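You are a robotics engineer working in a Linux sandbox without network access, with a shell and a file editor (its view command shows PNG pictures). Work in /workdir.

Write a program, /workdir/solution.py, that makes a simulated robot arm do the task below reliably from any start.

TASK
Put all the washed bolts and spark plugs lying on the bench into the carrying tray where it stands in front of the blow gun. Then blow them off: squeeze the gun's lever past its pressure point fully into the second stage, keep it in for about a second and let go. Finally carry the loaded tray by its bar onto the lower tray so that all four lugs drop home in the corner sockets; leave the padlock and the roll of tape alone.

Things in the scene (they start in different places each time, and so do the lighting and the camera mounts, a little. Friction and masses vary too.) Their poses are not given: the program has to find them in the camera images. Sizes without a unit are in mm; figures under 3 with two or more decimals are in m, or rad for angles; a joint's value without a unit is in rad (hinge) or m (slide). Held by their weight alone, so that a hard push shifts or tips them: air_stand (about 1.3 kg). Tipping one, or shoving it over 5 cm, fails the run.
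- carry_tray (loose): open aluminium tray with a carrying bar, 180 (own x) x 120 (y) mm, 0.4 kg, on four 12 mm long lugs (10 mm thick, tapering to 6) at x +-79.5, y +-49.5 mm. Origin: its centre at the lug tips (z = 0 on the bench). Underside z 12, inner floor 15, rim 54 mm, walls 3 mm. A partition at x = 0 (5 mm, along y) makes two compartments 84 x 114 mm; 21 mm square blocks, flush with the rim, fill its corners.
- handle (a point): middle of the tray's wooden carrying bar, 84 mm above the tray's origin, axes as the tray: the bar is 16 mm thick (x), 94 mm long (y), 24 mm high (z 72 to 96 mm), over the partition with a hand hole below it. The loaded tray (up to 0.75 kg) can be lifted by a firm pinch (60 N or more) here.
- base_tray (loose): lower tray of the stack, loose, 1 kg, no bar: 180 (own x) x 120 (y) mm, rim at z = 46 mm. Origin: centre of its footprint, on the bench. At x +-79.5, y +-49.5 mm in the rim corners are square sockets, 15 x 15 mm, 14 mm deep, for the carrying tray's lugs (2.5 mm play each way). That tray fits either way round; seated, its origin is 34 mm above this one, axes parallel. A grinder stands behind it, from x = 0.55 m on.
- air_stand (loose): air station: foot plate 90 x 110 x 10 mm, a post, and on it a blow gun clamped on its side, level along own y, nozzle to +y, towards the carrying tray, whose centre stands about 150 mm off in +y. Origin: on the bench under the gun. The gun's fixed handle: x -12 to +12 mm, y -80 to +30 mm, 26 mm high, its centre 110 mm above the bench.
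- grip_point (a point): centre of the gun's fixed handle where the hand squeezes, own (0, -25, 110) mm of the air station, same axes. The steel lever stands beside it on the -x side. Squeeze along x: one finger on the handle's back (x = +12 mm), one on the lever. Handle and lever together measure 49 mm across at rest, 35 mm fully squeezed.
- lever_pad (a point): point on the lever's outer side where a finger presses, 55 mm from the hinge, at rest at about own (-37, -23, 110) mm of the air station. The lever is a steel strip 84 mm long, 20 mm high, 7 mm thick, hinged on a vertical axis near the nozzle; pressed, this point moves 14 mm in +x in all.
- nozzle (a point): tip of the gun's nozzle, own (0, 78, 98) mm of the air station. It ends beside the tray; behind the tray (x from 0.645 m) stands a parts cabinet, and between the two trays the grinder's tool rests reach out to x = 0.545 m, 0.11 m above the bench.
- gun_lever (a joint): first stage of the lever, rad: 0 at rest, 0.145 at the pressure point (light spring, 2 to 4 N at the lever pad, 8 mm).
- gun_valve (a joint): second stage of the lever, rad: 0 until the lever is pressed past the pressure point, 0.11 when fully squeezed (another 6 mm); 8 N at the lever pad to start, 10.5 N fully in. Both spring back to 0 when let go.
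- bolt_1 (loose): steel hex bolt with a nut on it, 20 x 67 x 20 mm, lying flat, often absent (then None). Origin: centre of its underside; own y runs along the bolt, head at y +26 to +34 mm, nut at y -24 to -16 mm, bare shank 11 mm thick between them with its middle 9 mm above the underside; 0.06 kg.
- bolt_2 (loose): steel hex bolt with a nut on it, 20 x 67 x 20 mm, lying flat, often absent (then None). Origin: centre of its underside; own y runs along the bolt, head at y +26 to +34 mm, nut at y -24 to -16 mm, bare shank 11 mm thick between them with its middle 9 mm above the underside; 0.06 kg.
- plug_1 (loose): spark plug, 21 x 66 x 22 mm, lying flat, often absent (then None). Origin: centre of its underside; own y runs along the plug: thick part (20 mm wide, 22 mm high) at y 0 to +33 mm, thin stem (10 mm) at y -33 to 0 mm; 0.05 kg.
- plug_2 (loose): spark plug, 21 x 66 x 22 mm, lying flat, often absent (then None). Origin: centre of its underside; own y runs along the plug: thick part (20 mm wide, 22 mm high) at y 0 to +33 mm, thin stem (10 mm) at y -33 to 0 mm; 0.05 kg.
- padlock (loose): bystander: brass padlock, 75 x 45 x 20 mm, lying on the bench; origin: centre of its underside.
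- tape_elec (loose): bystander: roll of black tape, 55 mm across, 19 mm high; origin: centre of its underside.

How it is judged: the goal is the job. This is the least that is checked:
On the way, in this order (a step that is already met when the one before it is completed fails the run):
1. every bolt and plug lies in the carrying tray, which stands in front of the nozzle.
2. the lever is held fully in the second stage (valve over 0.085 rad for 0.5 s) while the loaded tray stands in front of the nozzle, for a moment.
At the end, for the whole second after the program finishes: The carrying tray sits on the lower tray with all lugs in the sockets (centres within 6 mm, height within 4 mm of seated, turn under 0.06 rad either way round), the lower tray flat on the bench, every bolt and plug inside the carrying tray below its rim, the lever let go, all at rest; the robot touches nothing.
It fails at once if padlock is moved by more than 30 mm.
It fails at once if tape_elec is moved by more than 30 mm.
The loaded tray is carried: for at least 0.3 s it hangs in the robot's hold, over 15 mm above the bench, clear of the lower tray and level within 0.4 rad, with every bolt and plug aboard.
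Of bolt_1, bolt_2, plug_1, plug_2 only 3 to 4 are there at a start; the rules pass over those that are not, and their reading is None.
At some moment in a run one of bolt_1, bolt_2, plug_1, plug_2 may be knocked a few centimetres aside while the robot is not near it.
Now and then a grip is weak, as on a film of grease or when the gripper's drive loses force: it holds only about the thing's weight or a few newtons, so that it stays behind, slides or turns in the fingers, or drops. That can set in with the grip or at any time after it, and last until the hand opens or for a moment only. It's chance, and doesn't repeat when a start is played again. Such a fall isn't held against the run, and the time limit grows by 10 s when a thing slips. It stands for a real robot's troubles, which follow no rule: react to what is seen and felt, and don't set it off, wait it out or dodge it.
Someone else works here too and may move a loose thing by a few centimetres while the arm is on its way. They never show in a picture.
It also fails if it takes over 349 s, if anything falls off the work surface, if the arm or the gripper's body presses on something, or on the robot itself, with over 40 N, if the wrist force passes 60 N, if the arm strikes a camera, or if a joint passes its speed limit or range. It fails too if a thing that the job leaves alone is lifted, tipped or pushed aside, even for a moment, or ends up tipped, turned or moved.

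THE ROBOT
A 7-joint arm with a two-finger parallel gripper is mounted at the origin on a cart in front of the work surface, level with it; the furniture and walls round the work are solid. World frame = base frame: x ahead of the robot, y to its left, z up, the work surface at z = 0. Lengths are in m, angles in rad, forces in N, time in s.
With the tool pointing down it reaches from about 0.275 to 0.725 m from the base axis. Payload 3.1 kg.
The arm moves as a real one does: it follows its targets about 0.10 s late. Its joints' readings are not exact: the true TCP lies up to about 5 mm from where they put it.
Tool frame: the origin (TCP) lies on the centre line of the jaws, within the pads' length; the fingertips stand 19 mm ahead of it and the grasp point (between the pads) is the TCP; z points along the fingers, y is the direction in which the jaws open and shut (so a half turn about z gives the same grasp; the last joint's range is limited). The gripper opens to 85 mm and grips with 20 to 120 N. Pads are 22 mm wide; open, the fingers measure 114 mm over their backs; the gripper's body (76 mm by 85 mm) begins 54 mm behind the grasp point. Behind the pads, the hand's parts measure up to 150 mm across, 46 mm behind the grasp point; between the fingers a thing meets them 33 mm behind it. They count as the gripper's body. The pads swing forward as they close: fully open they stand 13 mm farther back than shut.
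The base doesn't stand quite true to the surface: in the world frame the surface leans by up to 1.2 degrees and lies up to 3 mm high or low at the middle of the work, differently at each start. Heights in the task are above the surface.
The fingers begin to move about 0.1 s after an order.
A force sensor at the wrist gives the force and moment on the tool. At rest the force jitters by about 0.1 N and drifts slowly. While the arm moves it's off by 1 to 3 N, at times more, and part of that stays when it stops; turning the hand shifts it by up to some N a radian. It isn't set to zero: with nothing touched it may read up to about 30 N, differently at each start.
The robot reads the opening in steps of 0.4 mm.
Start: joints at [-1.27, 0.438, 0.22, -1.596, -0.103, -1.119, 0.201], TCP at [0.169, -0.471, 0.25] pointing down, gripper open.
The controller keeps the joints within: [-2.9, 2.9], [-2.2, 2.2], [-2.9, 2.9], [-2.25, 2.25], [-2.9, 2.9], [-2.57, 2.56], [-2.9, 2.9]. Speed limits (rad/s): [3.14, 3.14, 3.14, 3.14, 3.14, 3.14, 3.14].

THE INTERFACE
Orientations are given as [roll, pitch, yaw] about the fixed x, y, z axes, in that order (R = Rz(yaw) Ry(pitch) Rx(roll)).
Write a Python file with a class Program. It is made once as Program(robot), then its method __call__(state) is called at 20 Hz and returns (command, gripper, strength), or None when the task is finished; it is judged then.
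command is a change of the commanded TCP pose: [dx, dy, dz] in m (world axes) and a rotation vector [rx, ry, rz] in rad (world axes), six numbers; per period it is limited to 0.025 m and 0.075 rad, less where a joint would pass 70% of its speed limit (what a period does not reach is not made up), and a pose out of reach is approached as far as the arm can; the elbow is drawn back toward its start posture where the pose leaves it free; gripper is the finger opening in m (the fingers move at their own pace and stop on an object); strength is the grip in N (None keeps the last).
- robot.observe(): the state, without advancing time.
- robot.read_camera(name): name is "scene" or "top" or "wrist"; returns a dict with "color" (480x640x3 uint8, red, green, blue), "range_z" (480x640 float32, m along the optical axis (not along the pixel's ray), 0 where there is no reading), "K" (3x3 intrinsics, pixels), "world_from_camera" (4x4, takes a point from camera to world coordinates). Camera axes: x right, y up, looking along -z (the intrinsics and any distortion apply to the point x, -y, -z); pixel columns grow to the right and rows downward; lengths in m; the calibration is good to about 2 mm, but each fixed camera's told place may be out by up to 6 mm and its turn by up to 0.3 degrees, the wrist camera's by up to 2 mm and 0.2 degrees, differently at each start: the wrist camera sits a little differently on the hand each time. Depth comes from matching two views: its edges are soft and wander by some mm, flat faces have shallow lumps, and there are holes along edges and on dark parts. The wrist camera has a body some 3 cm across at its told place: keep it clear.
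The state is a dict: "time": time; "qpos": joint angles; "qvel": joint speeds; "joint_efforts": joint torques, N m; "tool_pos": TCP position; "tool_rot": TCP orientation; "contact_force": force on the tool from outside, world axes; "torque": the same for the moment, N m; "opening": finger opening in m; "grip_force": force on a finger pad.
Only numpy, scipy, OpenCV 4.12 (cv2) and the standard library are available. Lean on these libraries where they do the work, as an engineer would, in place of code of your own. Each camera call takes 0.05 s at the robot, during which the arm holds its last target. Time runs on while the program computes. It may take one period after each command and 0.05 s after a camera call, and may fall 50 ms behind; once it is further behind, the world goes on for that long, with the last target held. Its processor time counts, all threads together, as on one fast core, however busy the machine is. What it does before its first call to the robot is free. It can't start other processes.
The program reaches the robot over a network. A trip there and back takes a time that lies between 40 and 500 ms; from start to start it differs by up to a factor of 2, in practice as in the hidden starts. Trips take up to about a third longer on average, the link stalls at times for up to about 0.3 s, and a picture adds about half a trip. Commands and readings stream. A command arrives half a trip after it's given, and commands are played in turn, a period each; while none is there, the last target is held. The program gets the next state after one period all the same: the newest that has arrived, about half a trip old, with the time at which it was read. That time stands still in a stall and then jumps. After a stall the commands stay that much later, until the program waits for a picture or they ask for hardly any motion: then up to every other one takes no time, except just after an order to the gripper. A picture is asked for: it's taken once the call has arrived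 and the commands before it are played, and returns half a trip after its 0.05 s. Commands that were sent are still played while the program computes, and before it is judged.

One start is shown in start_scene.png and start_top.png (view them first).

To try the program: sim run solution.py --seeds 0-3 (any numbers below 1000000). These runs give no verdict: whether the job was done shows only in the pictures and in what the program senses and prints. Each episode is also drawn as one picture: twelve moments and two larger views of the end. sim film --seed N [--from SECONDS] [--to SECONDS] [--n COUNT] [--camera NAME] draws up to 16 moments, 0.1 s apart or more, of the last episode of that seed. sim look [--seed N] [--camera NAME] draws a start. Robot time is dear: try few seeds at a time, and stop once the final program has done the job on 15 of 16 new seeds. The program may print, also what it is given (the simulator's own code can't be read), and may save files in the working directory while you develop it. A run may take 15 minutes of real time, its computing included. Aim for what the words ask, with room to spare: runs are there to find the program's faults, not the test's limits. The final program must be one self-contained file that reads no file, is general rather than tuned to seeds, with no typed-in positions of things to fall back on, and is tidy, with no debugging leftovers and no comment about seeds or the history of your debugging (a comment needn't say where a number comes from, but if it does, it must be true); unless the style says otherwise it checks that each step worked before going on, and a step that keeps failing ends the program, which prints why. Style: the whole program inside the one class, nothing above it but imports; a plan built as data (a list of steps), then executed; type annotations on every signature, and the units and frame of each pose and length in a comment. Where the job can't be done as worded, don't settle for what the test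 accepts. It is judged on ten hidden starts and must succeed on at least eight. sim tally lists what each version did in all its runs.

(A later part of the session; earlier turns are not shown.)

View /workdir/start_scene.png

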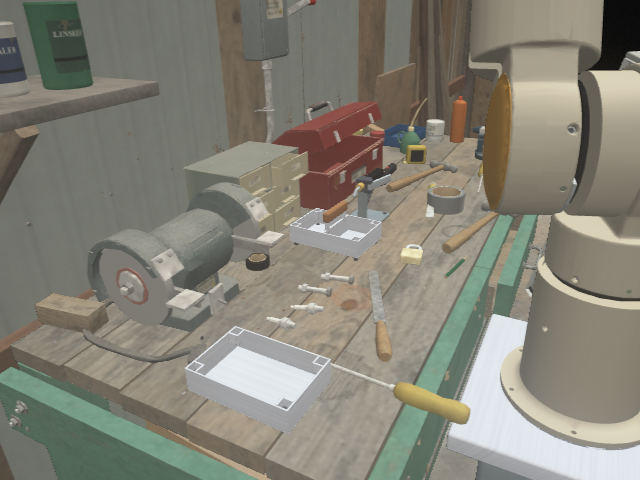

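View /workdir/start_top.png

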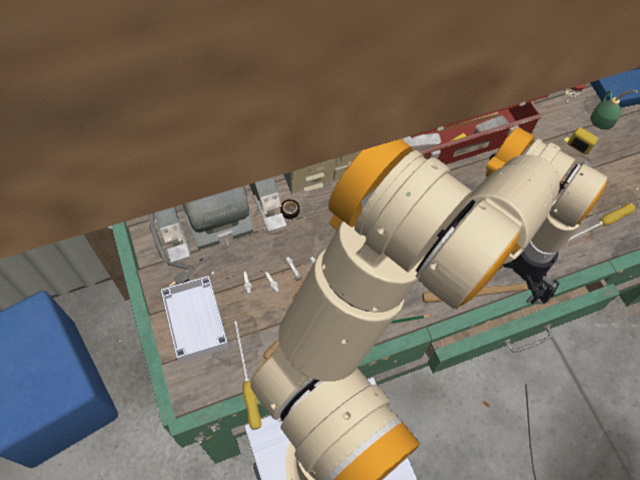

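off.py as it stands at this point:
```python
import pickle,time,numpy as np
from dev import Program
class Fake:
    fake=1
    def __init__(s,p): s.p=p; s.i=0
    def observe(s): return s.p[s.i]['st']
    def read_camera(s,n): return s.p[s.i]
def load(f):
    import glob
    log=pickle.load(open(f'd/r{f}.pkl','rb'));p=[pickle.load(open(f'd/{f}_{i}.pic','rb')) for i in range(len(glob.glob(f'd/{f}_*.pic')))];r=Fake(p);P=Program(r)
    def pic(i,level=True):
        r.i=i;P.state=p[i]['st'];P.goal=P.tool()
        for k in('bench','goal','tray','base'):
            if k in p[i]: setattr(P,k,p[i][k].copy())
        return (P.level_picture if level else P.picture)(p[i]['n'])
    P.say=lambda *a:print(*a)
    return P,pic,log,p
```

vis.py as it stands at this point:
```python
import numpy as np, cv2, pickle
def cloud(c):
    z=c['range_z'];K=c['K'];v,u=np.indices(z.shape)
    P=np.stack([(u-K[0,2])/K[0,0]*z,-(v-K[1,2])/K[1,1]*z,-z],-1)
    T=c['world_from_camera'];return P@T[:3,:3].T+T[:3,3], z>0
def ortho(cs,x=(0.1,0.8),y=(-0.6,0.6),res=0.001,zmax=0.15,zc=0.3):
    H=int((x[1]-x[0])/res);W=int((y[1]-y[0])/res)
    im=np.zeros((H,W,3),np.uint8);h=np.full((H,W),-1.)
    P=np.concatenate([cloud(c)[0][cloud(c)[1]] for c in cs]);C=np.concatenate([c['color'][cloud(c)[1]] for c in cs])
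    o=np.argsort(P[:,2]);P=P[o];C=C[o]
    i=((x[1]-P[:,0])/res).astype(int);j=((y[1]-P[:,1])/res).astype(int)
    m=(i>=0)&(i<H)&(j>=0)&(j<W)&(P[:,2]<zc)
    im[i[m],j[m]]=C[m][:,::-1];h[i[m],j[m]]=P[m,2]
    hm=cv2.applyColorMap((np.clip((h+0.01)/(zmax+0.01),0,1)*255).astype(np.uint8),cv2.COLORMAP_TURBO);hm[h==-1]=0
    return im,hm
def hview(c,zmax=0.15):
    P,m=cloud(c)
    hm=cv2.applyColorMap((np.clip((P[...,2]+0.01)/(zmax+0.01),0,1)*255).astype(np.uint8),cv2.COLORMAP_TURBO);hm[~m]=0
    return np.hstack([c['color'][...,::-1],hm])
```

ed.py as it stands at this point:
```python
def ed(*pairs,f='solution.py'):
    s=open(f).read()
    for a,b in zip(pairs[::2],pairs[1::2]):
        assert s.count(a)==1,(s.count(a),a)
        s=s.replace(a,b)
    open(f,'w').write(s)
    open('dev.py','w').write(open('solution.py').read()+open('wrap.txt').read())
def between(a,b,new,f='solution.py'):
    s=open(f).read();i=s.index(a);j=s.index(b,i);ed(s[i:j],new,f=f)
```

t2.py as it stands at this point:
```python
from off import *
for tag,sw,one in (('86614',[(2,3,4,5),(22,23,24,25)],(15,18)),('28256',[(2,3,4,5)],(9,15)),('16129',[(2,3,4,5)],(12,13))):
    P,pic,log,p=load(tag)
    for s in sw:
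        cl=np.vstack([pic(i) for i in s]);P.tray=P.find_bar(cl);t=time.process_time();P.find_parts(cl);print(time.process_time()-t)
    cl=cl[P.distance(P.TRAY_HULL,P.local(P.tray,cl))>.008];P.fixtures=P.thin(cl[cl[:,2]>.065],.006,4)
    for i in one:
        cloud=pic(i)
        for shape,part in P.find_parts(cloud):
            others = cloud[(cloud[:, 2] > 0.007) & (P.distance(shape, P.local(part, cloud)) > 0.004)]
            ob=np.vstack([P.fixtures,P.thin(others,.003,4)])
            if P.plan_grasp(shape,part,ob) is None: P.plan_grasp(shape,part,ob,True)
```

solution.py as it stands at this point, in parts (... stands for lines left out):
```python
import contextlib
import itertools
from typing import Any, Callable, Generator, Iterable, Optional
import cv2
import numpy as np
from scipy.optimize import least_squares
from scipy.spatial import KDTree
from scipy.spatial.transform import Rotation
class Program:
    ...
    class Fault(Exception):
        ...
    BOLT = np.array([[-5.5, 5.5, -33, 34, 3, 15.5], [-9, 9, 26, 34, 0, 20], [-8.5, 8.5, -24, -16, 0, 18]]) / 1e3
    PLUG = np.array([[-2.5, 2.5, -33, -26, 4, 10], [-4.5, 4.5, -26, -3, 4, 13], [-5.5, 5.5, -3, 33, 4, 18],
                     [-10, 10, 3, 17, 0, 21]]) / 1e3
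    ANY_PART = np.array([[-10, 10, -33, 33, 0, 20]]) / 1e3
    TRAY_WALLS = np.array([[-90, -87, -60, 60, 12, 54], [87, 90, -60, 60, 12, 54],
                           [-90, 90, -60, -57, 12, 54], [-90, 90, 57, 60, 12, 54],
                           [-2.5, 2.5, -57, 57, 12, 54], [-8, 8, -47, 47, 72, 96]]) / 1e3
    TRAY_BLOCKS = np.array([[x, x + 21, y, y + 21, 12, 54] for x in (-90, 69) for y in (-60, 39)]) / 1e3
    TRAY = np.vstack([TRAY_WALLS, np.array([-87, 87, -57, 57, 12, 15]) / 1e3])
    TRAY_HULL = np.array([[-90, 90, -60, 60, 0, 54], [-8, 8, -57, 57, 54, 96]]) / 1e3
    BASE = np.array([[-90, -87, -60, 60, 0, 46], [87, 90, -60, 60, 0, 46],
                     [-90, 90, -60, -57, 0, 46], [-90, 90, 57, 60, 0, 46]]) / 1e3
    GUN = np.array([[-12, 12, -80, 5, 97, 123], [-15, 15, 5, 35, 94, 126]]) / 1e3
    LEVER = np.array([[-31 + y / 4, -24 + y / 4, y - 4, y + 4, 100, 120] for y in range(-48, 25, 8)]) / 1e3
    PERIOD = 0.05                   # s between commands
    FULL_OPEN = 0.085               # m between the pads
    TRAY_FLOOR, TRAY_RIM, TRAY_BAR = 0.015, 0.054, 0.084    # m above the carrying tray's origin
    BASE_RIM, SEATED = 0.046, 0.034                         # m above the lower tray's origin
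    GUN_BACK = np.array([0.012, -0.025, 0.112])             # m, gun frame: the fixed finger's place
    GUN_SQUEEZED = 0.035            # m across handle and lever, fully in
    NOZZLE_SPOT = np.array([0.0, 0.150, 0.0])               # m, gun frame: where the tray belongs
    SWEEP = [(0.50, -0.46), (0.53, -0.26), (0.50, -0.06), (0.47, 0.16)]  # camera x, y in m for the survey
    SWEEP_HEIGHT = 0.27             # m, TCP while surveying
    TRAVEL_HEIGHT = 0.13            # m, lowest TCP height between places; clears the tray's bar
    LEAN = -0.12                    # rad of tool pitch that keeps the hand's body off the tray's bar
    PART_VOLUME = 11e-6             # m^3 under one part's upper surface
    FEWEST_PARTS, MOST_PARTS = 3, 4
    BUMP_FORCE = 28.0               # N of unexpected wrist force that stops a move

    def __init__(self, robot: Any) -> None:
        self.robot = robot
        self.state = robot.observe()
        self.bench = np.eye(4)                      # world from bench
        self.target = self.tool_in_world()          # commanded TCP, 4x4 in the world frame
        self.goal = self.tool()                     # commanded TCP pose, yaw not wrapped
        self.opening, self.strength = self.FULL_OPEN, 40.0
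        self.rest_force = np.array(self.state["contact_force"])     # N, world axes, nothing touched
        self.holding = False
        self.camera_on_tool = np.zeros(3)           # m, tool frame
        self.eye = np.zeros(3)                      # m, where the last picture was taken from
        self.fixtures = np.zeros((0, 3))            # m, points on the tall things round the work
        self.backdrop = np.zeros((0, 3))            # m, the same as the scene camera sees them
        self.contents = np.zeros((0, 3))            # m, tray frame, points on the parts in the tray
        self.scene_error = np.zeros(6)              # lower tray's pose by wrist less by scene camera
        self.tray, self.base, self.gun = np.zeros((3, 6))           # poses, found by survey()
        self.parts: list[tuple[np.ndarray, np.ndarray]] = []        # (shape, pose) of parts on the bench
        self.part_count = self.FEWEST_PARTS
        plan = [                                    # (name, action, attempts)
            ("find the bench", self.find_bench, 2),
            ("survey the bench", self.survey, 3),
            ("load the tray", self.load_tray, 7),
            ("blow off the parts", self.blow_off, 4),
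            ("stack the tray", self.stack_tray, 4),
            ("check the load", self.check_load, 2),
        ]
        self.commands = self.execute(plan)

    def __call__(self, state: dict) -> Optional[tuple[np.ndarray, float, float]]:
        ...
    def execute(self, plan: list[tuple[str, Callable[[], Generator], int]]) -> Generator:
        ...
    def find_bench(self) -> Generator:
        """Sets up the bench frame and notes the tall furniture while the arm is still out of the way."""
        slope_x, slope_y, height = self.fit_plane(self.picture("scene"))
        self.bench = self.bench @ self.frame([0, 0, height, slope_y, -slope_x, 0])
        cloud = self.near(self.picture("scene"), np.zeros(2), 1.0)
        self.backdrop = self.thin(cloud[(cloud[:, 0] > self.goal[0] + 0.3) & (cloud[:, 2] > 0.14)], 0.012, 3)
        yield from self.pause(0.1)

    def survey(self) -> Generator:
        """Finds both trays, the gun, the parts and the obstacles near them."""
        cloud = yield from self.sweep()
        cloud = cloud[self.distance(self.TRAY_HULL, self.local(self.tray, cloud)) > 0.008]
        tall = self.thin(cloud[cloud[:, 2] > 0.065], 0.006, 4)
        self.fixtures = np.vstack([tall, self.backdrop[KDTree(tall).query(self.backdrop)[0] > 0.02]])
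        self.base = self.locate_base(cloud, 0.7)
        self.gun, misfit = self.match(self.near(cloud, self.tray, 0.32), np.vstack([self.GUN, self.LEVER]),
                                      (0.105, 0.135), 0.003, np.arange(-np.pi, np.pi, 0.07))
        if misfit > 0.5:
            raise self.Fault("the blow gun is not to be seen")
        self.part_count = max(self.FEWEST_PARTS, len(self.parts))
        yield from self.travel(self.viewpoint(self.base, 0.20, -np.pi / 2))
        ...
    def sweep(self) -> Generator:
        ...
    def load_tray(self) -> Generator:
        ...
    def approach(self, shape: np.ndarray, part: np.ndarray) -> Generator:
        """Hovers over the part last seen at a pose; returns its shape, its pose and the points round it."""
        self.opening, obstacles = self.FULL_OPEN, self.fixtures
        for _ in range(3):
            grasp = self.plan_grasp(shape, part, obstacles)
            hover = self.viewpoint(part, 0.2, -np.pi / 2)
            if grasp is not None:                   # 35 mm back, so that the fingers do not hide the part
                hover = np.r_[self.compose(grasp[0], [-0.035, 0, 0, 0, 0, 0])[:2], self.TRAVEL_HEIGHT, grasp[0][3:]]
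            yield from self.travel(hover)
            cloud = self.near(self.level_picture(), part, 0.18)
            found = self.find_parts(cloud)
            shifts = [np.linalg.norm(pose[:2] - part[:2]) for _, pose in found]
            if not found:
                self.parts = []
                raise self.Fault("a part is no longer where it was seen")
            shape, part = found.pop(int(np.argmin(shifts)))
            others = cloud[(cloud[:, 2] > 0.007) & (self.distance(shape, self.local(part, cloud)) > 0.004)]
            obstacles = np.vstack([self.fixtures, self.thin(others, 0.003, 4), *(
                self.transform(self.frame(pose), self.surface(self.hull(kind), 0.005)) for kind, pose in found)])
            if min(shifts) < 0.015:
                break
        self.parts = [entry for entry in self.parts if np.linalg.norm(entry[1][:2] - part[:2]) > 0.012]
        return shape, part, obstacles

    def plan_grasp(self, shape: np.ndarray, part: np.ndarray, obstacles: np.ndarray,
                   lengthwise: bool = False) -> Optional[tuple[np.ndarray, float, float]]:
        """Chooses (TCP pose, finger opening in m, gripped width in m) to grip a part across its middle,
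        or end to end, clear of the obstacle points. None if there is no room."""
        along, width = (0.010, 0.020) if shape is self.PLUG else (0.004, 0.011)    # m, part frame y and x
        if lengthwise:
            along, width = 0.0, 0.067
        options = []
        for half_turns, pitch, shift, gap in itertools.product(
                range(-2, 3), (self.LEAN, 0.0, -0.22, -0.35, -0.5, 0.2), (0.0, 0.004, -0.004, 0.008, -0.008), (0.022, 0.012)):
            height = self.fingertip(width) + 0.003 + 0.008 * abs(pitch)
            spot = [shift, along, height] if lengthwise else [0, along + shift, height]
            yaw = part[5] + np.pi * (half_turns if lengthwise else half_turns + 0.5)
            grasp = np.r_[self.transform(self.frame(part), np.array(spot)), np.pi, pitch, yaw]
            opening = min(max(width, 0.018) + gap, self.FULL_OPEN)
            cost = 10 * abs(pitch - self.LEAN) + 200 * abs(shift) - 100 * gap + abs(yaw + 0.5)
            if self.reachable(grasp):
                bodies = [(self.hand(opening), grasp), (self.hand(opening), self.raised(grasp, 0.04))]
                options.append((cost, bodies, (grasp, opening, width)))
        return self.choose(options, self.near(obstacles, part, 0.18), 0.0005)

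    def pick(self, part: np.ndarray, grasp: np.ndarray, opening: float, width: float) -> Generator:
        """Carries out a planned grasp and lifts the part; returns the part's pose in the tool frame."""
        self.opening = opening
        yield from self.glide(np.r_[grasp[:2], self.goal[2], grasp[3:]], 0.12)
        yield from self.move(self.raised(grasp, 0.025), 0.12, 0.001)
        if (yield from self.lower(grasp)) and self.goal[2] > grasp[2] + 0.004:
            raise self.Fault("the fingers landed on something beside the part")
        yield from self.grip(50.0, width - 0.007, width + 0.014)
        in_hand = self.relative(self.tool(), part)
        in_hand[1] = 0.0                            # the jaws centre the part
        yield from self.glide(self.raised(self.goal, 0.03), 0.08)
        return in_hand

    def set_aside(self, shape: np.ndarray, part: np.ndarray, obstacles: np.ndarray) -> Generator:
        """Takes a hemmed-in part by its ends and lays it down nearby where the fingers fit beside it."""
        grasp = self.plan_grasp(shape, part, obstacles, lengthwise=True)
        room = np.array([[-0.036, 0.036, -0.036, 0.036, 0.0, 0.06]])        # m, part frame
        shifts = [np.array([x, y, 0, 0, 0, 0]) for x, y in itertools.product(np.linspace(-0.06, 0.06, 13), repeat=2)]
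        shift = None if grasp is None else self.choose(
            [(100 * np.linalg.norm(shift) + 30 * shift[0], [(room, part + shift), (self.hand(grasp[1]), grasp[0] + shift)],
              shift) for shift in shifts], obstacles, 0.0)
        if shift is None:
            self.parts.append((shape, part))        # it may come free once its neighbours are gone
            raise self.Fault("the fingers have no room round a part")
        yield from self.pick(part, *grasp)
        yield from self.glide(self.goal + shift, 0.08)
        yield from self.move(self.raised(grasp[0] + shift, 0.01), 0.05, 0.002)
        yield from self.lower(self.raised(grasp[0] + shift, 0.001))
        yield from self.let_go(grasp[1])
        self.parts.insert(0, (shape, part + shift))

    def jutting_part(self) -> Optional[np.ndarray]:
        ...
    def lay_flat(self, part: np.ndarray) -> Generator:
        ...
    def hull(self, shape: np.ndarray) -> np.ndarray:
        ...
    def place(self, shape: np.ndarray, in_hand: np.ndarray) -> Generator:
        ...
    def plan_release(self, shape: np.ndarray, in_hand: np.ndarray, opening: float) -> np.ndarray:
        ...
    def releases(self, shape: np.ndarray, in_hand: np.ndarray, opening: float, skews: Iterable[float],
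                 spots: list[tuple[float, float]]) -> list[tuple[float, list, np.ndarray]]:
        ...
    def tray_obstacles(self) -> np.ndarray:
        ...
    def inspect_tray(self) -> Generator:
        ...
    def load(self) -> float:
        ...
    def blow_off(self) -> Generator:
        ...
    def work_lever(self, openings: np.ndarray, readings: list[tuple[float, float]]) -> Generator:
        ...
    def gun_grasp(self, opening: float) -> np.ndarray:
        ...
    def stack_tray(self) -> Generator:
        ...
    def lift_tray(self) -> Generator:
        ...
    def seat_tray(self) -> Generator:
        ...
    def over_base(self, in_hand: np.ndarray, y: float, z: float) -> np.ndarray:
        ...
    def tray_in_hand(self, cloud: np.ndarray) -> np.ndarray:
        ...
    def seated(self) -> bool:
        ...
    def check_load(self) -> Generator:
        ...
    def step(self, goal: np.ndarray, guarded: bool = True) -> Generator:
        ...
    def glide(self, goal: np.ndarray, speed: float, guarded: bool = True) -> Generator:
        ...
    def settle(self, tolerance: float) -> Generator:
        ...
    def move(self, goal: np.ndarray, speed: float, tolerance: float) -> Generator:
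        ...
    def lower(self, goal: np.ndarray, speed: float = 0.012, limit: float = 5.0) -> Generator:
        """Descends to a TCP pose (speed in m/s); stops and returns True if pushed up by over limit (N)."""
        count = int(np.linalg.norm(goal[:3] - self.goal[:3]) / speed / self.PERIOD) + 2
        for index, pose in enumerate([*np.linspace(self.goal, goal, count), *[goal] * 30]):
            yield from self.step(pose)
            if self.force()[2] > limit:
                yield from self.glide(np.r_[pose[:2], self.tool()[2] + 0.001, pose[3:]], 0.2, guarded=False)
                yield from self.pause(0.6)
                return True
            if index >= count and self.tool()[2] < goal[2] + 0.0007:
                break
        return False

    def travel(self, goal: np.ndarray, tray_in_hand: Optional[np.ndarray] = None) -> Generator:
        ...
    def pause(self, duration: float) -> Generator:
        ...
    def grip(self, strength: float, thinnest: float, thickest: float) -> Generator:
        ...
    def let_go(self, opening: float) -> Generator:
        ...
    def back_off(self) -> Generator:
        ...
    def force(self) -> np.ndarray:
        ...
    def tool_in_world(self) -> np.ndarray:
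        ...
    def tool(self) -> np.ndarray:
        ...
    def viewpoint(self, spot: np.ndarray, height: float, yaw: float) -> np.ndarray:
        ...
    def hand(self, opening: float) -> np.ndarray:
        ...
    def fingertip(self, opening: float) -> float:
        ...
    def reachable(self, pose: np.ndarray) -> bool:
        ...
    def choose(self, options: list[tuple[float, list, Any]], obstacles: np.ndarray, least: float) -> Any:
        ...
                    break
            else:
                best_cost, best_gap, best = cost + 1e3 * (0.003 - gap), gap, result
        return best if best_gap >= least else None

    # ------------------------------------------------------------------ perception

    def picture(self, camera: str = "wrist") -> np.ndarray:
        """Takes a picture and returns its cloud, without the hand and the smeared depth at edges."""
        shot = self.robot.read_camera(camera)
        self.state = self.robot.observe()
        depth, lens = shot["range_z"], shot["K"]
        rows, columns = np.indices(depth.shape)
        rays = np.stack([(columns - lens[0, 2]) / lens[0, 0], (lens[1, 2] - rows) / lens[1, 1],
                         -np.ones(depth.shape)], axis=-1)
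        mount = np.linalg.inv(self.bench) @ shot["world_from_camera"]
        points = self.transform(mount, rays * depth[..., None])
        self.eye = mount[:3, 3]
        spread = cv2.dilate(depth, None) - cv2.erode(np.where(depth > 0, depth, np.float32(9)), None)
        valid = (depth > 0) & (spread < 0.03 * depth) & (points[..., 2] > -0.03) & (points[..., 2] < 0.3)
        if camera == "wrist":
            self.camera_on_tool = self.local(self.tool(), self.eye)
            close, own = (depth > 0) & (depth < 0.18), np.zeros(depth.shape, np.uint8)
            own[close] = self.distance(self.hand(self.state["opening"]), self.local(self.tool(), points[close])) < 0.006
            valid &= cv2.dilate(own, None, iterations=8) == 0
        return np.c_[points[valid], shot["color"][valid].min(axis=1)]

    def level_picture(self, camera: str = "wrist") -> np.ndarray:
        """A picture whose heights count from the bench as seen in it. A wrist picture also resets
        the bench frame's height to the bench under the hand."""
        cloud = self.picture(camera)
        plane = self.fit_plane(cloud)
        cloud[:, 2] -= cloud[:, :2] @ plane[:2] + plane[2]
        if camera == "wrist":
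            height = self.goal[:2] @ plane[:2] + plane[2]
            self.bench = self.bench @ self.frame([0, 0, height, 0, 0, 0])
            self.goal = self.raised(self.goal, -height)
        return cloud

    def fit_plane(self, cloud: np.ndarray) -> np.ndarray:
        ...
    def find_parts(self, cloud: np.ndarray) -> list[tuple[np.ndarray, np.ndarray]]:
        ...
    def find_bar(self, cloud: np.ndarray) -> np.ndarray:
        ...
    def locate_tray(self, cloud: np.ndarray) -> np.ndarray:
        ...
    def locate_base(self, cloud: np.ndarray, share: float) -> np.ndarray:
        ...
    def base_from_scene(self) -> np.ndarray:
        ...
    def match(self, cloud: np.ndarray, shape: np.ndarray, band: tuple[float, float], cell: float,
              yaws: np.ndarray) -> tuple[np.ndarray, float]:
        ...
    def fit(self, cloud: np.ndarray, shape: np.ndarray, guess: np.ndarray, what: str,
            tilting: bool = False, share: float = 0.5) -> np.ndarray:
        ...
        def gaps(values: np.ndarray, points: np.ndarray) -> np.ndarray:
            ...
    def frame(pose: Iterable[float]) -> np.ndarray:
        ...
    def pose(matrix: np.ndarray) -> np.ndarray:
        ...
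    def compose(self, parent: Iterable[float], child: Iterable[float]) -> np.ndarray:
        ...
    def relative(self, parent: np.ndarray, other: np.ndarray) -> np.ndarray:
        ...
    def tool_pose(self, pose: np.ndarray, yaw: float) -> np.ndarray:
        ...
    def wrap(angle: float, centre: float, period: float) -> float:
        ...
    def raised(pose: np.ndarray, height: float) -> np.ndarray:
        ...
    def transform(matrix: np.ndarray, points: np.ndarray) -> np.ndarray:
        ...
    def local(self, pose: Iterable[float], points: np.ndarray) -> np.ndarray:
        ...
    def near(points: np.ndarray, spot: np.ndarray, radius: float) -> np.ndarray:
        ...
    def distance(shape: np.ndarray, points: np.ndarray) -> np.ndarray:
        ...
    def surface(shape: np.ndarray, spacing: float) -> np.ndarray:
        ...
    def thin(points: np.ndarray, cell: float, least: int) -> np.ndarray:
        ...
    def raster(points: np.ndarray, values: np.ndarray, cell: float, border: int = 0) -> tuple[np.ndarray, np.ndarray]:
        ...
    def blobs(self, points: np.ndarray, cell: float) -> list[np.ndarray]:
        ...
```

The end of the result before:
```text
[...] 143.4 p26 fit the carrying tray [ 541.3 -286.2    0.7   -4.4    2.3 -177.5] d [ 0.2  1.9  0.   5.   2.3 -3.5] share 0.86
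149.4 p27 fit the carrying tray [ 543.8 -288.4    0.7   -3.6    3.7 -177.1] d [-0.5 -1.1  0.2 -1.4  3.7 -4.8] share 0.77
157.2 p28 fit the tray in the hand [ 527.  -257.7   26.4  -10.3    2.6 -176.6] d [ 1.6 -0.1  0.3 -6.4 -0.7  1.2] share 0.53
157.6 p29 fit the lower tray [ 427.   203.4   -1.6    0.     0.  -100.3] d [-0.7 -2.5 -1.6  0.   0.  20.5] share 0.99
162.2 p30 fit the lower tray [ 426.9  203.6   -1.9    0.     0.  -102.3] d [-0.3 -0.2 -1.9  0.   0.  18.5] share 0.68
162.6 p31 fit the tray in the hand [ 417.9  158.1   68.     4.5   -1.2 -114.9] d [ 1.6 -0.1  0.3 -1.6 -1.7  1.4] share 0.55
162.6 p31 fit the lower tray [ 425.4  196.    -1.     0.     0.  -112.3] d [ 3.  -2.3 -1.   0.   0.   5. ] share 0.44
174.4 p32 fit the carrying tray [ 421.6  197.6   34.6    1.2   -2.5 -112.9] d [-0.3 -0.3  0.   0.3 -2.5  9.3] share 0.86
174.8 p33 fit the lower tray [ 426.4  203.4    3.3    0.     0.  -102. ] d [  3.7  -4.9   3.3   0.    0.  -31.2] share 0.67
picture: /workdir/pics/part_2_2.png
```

```bash
cd /workdir; sim film --seed 2 --from 100.5 --to 104 --n 8 --camera scene; cat > t4.py <<'E'
from off import *
from vis import cloud,hview
import cv2
for tag in ('7500','66059','26400','86614'):
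  for i in (2,4):
    c=pickle.load(open(f'd/{tag}_{i}.pic','rb'));W,m=cloud(c);Q=Program.transform(np.linalg.inv(Program.frame(np.r_[c['st']['tool_pos'],c['st']['tool_rot']])),W[m])*1e3
    w=c['st']['opening']*500;out=[]
    for s in(-1,1):
        k=(abs(Q[:,1]-s*w)<4)&(abs(Q[:,0])<6)&(Q[:,2]>-25)&(Q[:,2]<0);k2=(abs(Q[:,1]-s*(w+4))<2)&(abs(Q[:,0]-11)<4)&(Q[:,2]>-25)&(Q[:,2]<0)
        out+=[k.sum(),np.median(Q[k,1])-s*w,np.median(Q[k2,0])-11]
    print(tag,np.array(out))
cv2.imwrite('a.png',np.vstack([hview(pickle.load(open(f'd/86614_{i}.pic','rb')),.06) for i in (18,19,20)]))
E
python3 t4.py
```

View /workdir/pics/part_2_2.png

View /workdir/a.png

```text
picture: /workdir/pics/part_3_2.png
7500 [1863.     1.8    1.7  698.     1.8    1.7]
7500 [1833.     1.2    1.2  717.     1.2    1.3]
66059 [1845.     1.7   -0.8  654.     1.9   -0.4]
66059 [1727.     1.1   -0.3  669.     1.3   -0. ]
26400 [1806.     0.7   -0.6  676.     0.9   -0.3]
26400 [1984.     0.6    0.1  605.     0.8    0.3]
86614 [1883.     1.6   -1.6  636.     1.7   -1.5]
86614 [1845.     0.9   -1.6  651.     1.    -1.5]
```

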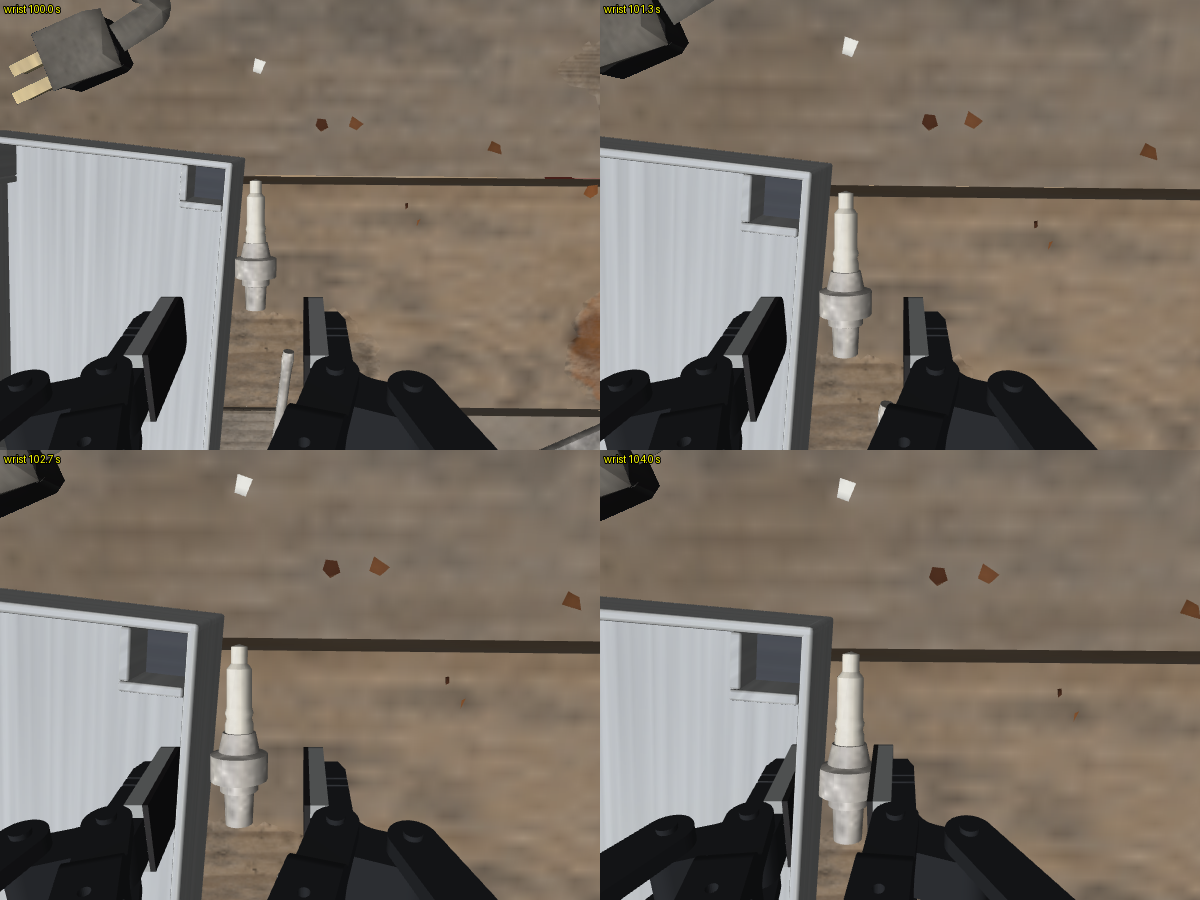

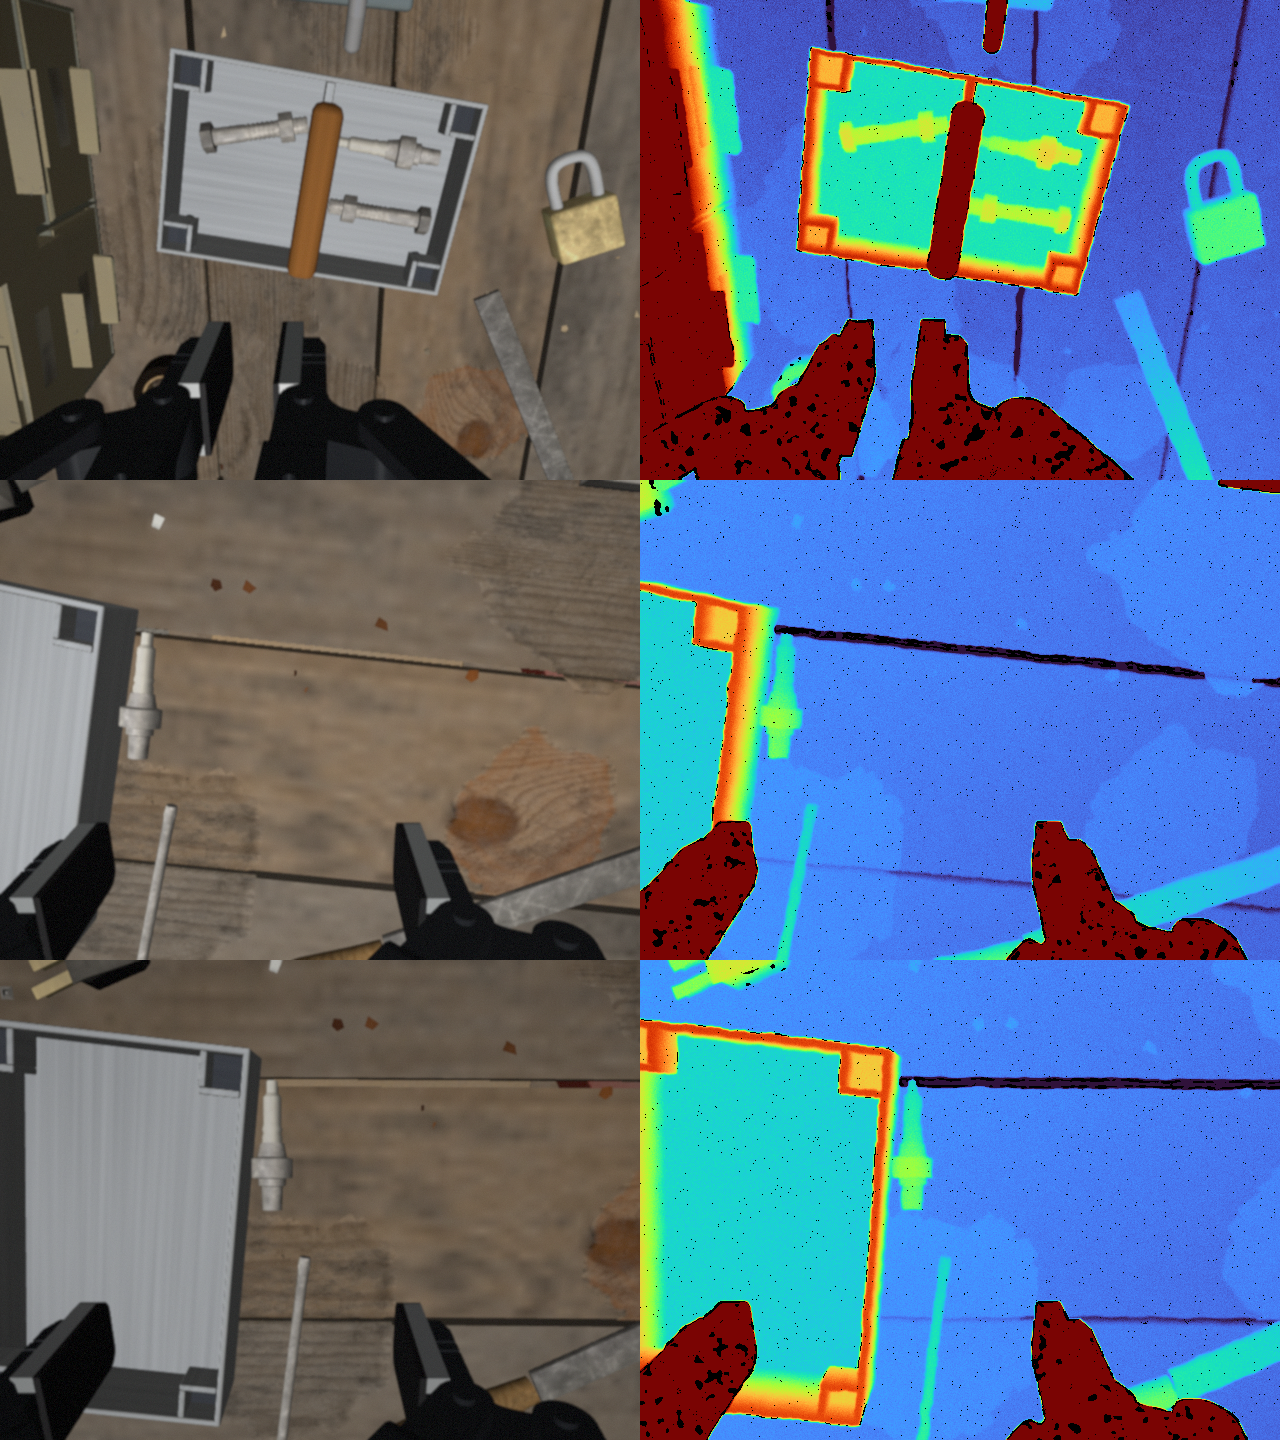

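```bash
cd /workdir; python3 - <<'E'
from ed import *
ed('''                bodies = [(self.hand(opening), grasp), (self.hand(opening), self.raised(grasp, 0.04))]
''','''                jaws = [-0.011, 0.011, -opening / 2, opening / 2, -0.033, height - 0.03]    # m, tool frame
                hand = np.vstack([self.hand(opening), jaws])        # no wall may come between the fingers
                bodies = [(hand, grasp), (hand, self.raised(grasp, 0.03)), (hand, self.raised(grasp, 0.06))]
''',
'''            others = cloud[(cloud[:, 2] > 0.007) & (self.distance(shape, self.local(part, cloud)) > 0.004)]
            obstacles = np.vstack([self.fixtures, self.thin(others, 0.003, 4), *(
                self.transform(self.frame(pose), self.surface(self.hull(kind), 0.005)) for kind, pose in found)])
''','''            others = self.thin(cloud[self.distance(shape, self.local(part, cloud)) > 0.004], 0.003, 4)
            neighbours = [self.transform(self.frame(pose), self.surface(self.hull(kind), 0.005)) for kind, pose in found]
            for level in (0.007, 0.016):            # m; as a last resort flat clutter is left to the force guard
                obstacles = np.vstack([self.fixtures, others[others[:, 2] > level], *neighbours])
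                if self.plan_grasp(shape, part, obstacles) or self.plan_grasp(shape, part, obstacles, lengthwise=True):
                    break
''',
'''        if (yield from self.lower(grasp)) and self.goal[2] > grasp[2] + 0.004:
            raise self.Fault("the fingers landed on something beside the part")
''','''        if (yield from self.lower(grasp)) and self.goal[2] > grasp[2] + 0.004:
            raise self.Fault("the fingers landed on something beside the part")
        if not self.bench_felt:
            yield from self.feel_bench()
            yield from self.move(grasp, 0.02, 0.0015)
''',
'''    def set_aside(''','''    def feel_bench(self) -> Generator:
        """Touches the bench just below the fingertips, to correct the height the wrist camera gives."""
        reach = self.fingertip(self.opening) * np.cos(self.goal[4]) + 0.011 * abs(np.sin(self.goal[4]))
        if (yield from self.lower(np.r_[self.goal[:2], reach - 0.005, self.goal[3:]], 0.004, 3.0)):
            error = self.goal[2] - self.RECOIL - reach
            self.camera_error[2] += error
            self.raise_bench(error)
        self.bench_felt = True

    def set_aside(''',
"self.tool()[2] + 0.001","self.tool()[2] + self.RECOIL",
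"    BUMP_FORCE =","    RECOIL = 0.001                  # m the hand draws back after a touch\n    BUMP_FORCE =",
'''            height = self.goal[:2] @ plane[:2] + plane[2]
            self.bench = self.bench @ self.frame([0, 0, height, 0, 0, 0])
            self.goal = self.raised(self.goal, -height)
        return cloud
''','''            self.raise_bench(self.goal[:2] @ plane[:2] + plane[2])
        return cloud

    def raise_bench(self, height: float) -> None:
        """Moves the bench frame up by a height (m); the arm stays where it is."""
        self.bench = self.bench @ self.frame([0, 0, height, 0, 0, 0])
        self.goal = self.raised(self.goal, -height)
''',
'''        points = self.transform(mount, rays''','''        if camera == "wrist":
            mount[:3, 3] -= self.frame(self.tool())[:3, :3] @ self.camera_error
        points = self.transform(mount, rays''',
'''        self.eye = np.zeros(3) ''','''        self.camera_error = np.zeros(3)             # m, tool frame: the camera's told less its true place
        self.bench_felt = False
        self.eye = np.zeros(3) ''',
'''        yield from self.pause(0.1)

''','''        yield from self.pause(0.1)

    def calibrate_camera(self) -> Generator:
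        """Measures the wrist camera's sideways mounting error on the finger pads, whose place is known."""
        pads = self.local(self.tool(), self.picture(with_hand=True))
        pads = pads[(pads[:, 2] > -0.025) & (pads[:, 2] < 0.0)]
        front, inner = pads[:, 0] - 0.011, np.abs(pads[:, 1]) - self.state["opening"] / 2      # m off the pads' faces
        on_front = (np.abs(front) < 0.004) & (np.abs(inner - 0.004) < 0.002)
        on_inner = (np.abs(inner) < 0.004) & (np.abs(pads[:, 0]) < 0.006)
        if min(on_front.sum(), on_inner.sum()) < 20:
            raise self.Fault("the finger pads are not to be seen")
        self.camera_error[:2] += np.median(front[on_front]), np.median((inner * np.sign(pads[:, 1]))[on_inner])
        yield from self.pause(0.1)

''',
'''            ("survey the bench"''','''            ("calibrate the wrist camera", self.calibrate_camera, 3),
            ("survey the bench"''',
'''def picture(self, camera: str = "wrist") ->''','''def picture(self, camera: str = "wrist", with_hand: bool = False) ->''',
'''returns its cloud, without the hand and the smeared depth at edges."""''','''returns its cloud, without the smeared depth at edges and as a rule without the hand."""''',
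'''        if camera == "wrist":
            self.camera_on_tool''','''        if camera == "wrist" and not with_hand:
            self.camera_on_tool''',
)
ed("    def seated(s):","    def feel_bench(s):\n        yield from super().feel_bench(); print('cam',s.camera_error*1e3)\n    def back_off(s):\n        s.dump(); yield from super().back_off()\n    def seated(s):",f='wrap.txt')
E
sed -i "s/for tag,sw,one in .*/for tag,sw,one in (('86614',[(2,3,4,5)],(20,)),):/" t2.py; python3 t2.py
```

```text
tag 73244
parts [('P', [489, -74, 1705]), ('P', [474, 48, 1665]), ('B', [460, -134, 1436]), ('B', [461, -15, 1610])] [0.393, 0.278, 0.342, 0.349, 0.253, 0.309, 0.222, 0.266, 0.236, 0.287, 0.343, 0.063, 0.356, 0.051, 0.026, 0.251, 0.061, 0.267, 0.376, 0.259, 0.281, 0.258, 0.344, 0.381]
2.7721586589999996
parts [('P', [450, 116, 1570])] [0.395, 0.097, 0.266, 0.225]
choose none 0.0005
choose 0.0005 cost 1.5 gap 3.1 cpu 0.03 [ 451.   108.2   15.4 3141.6 -120.  1570.8]
```

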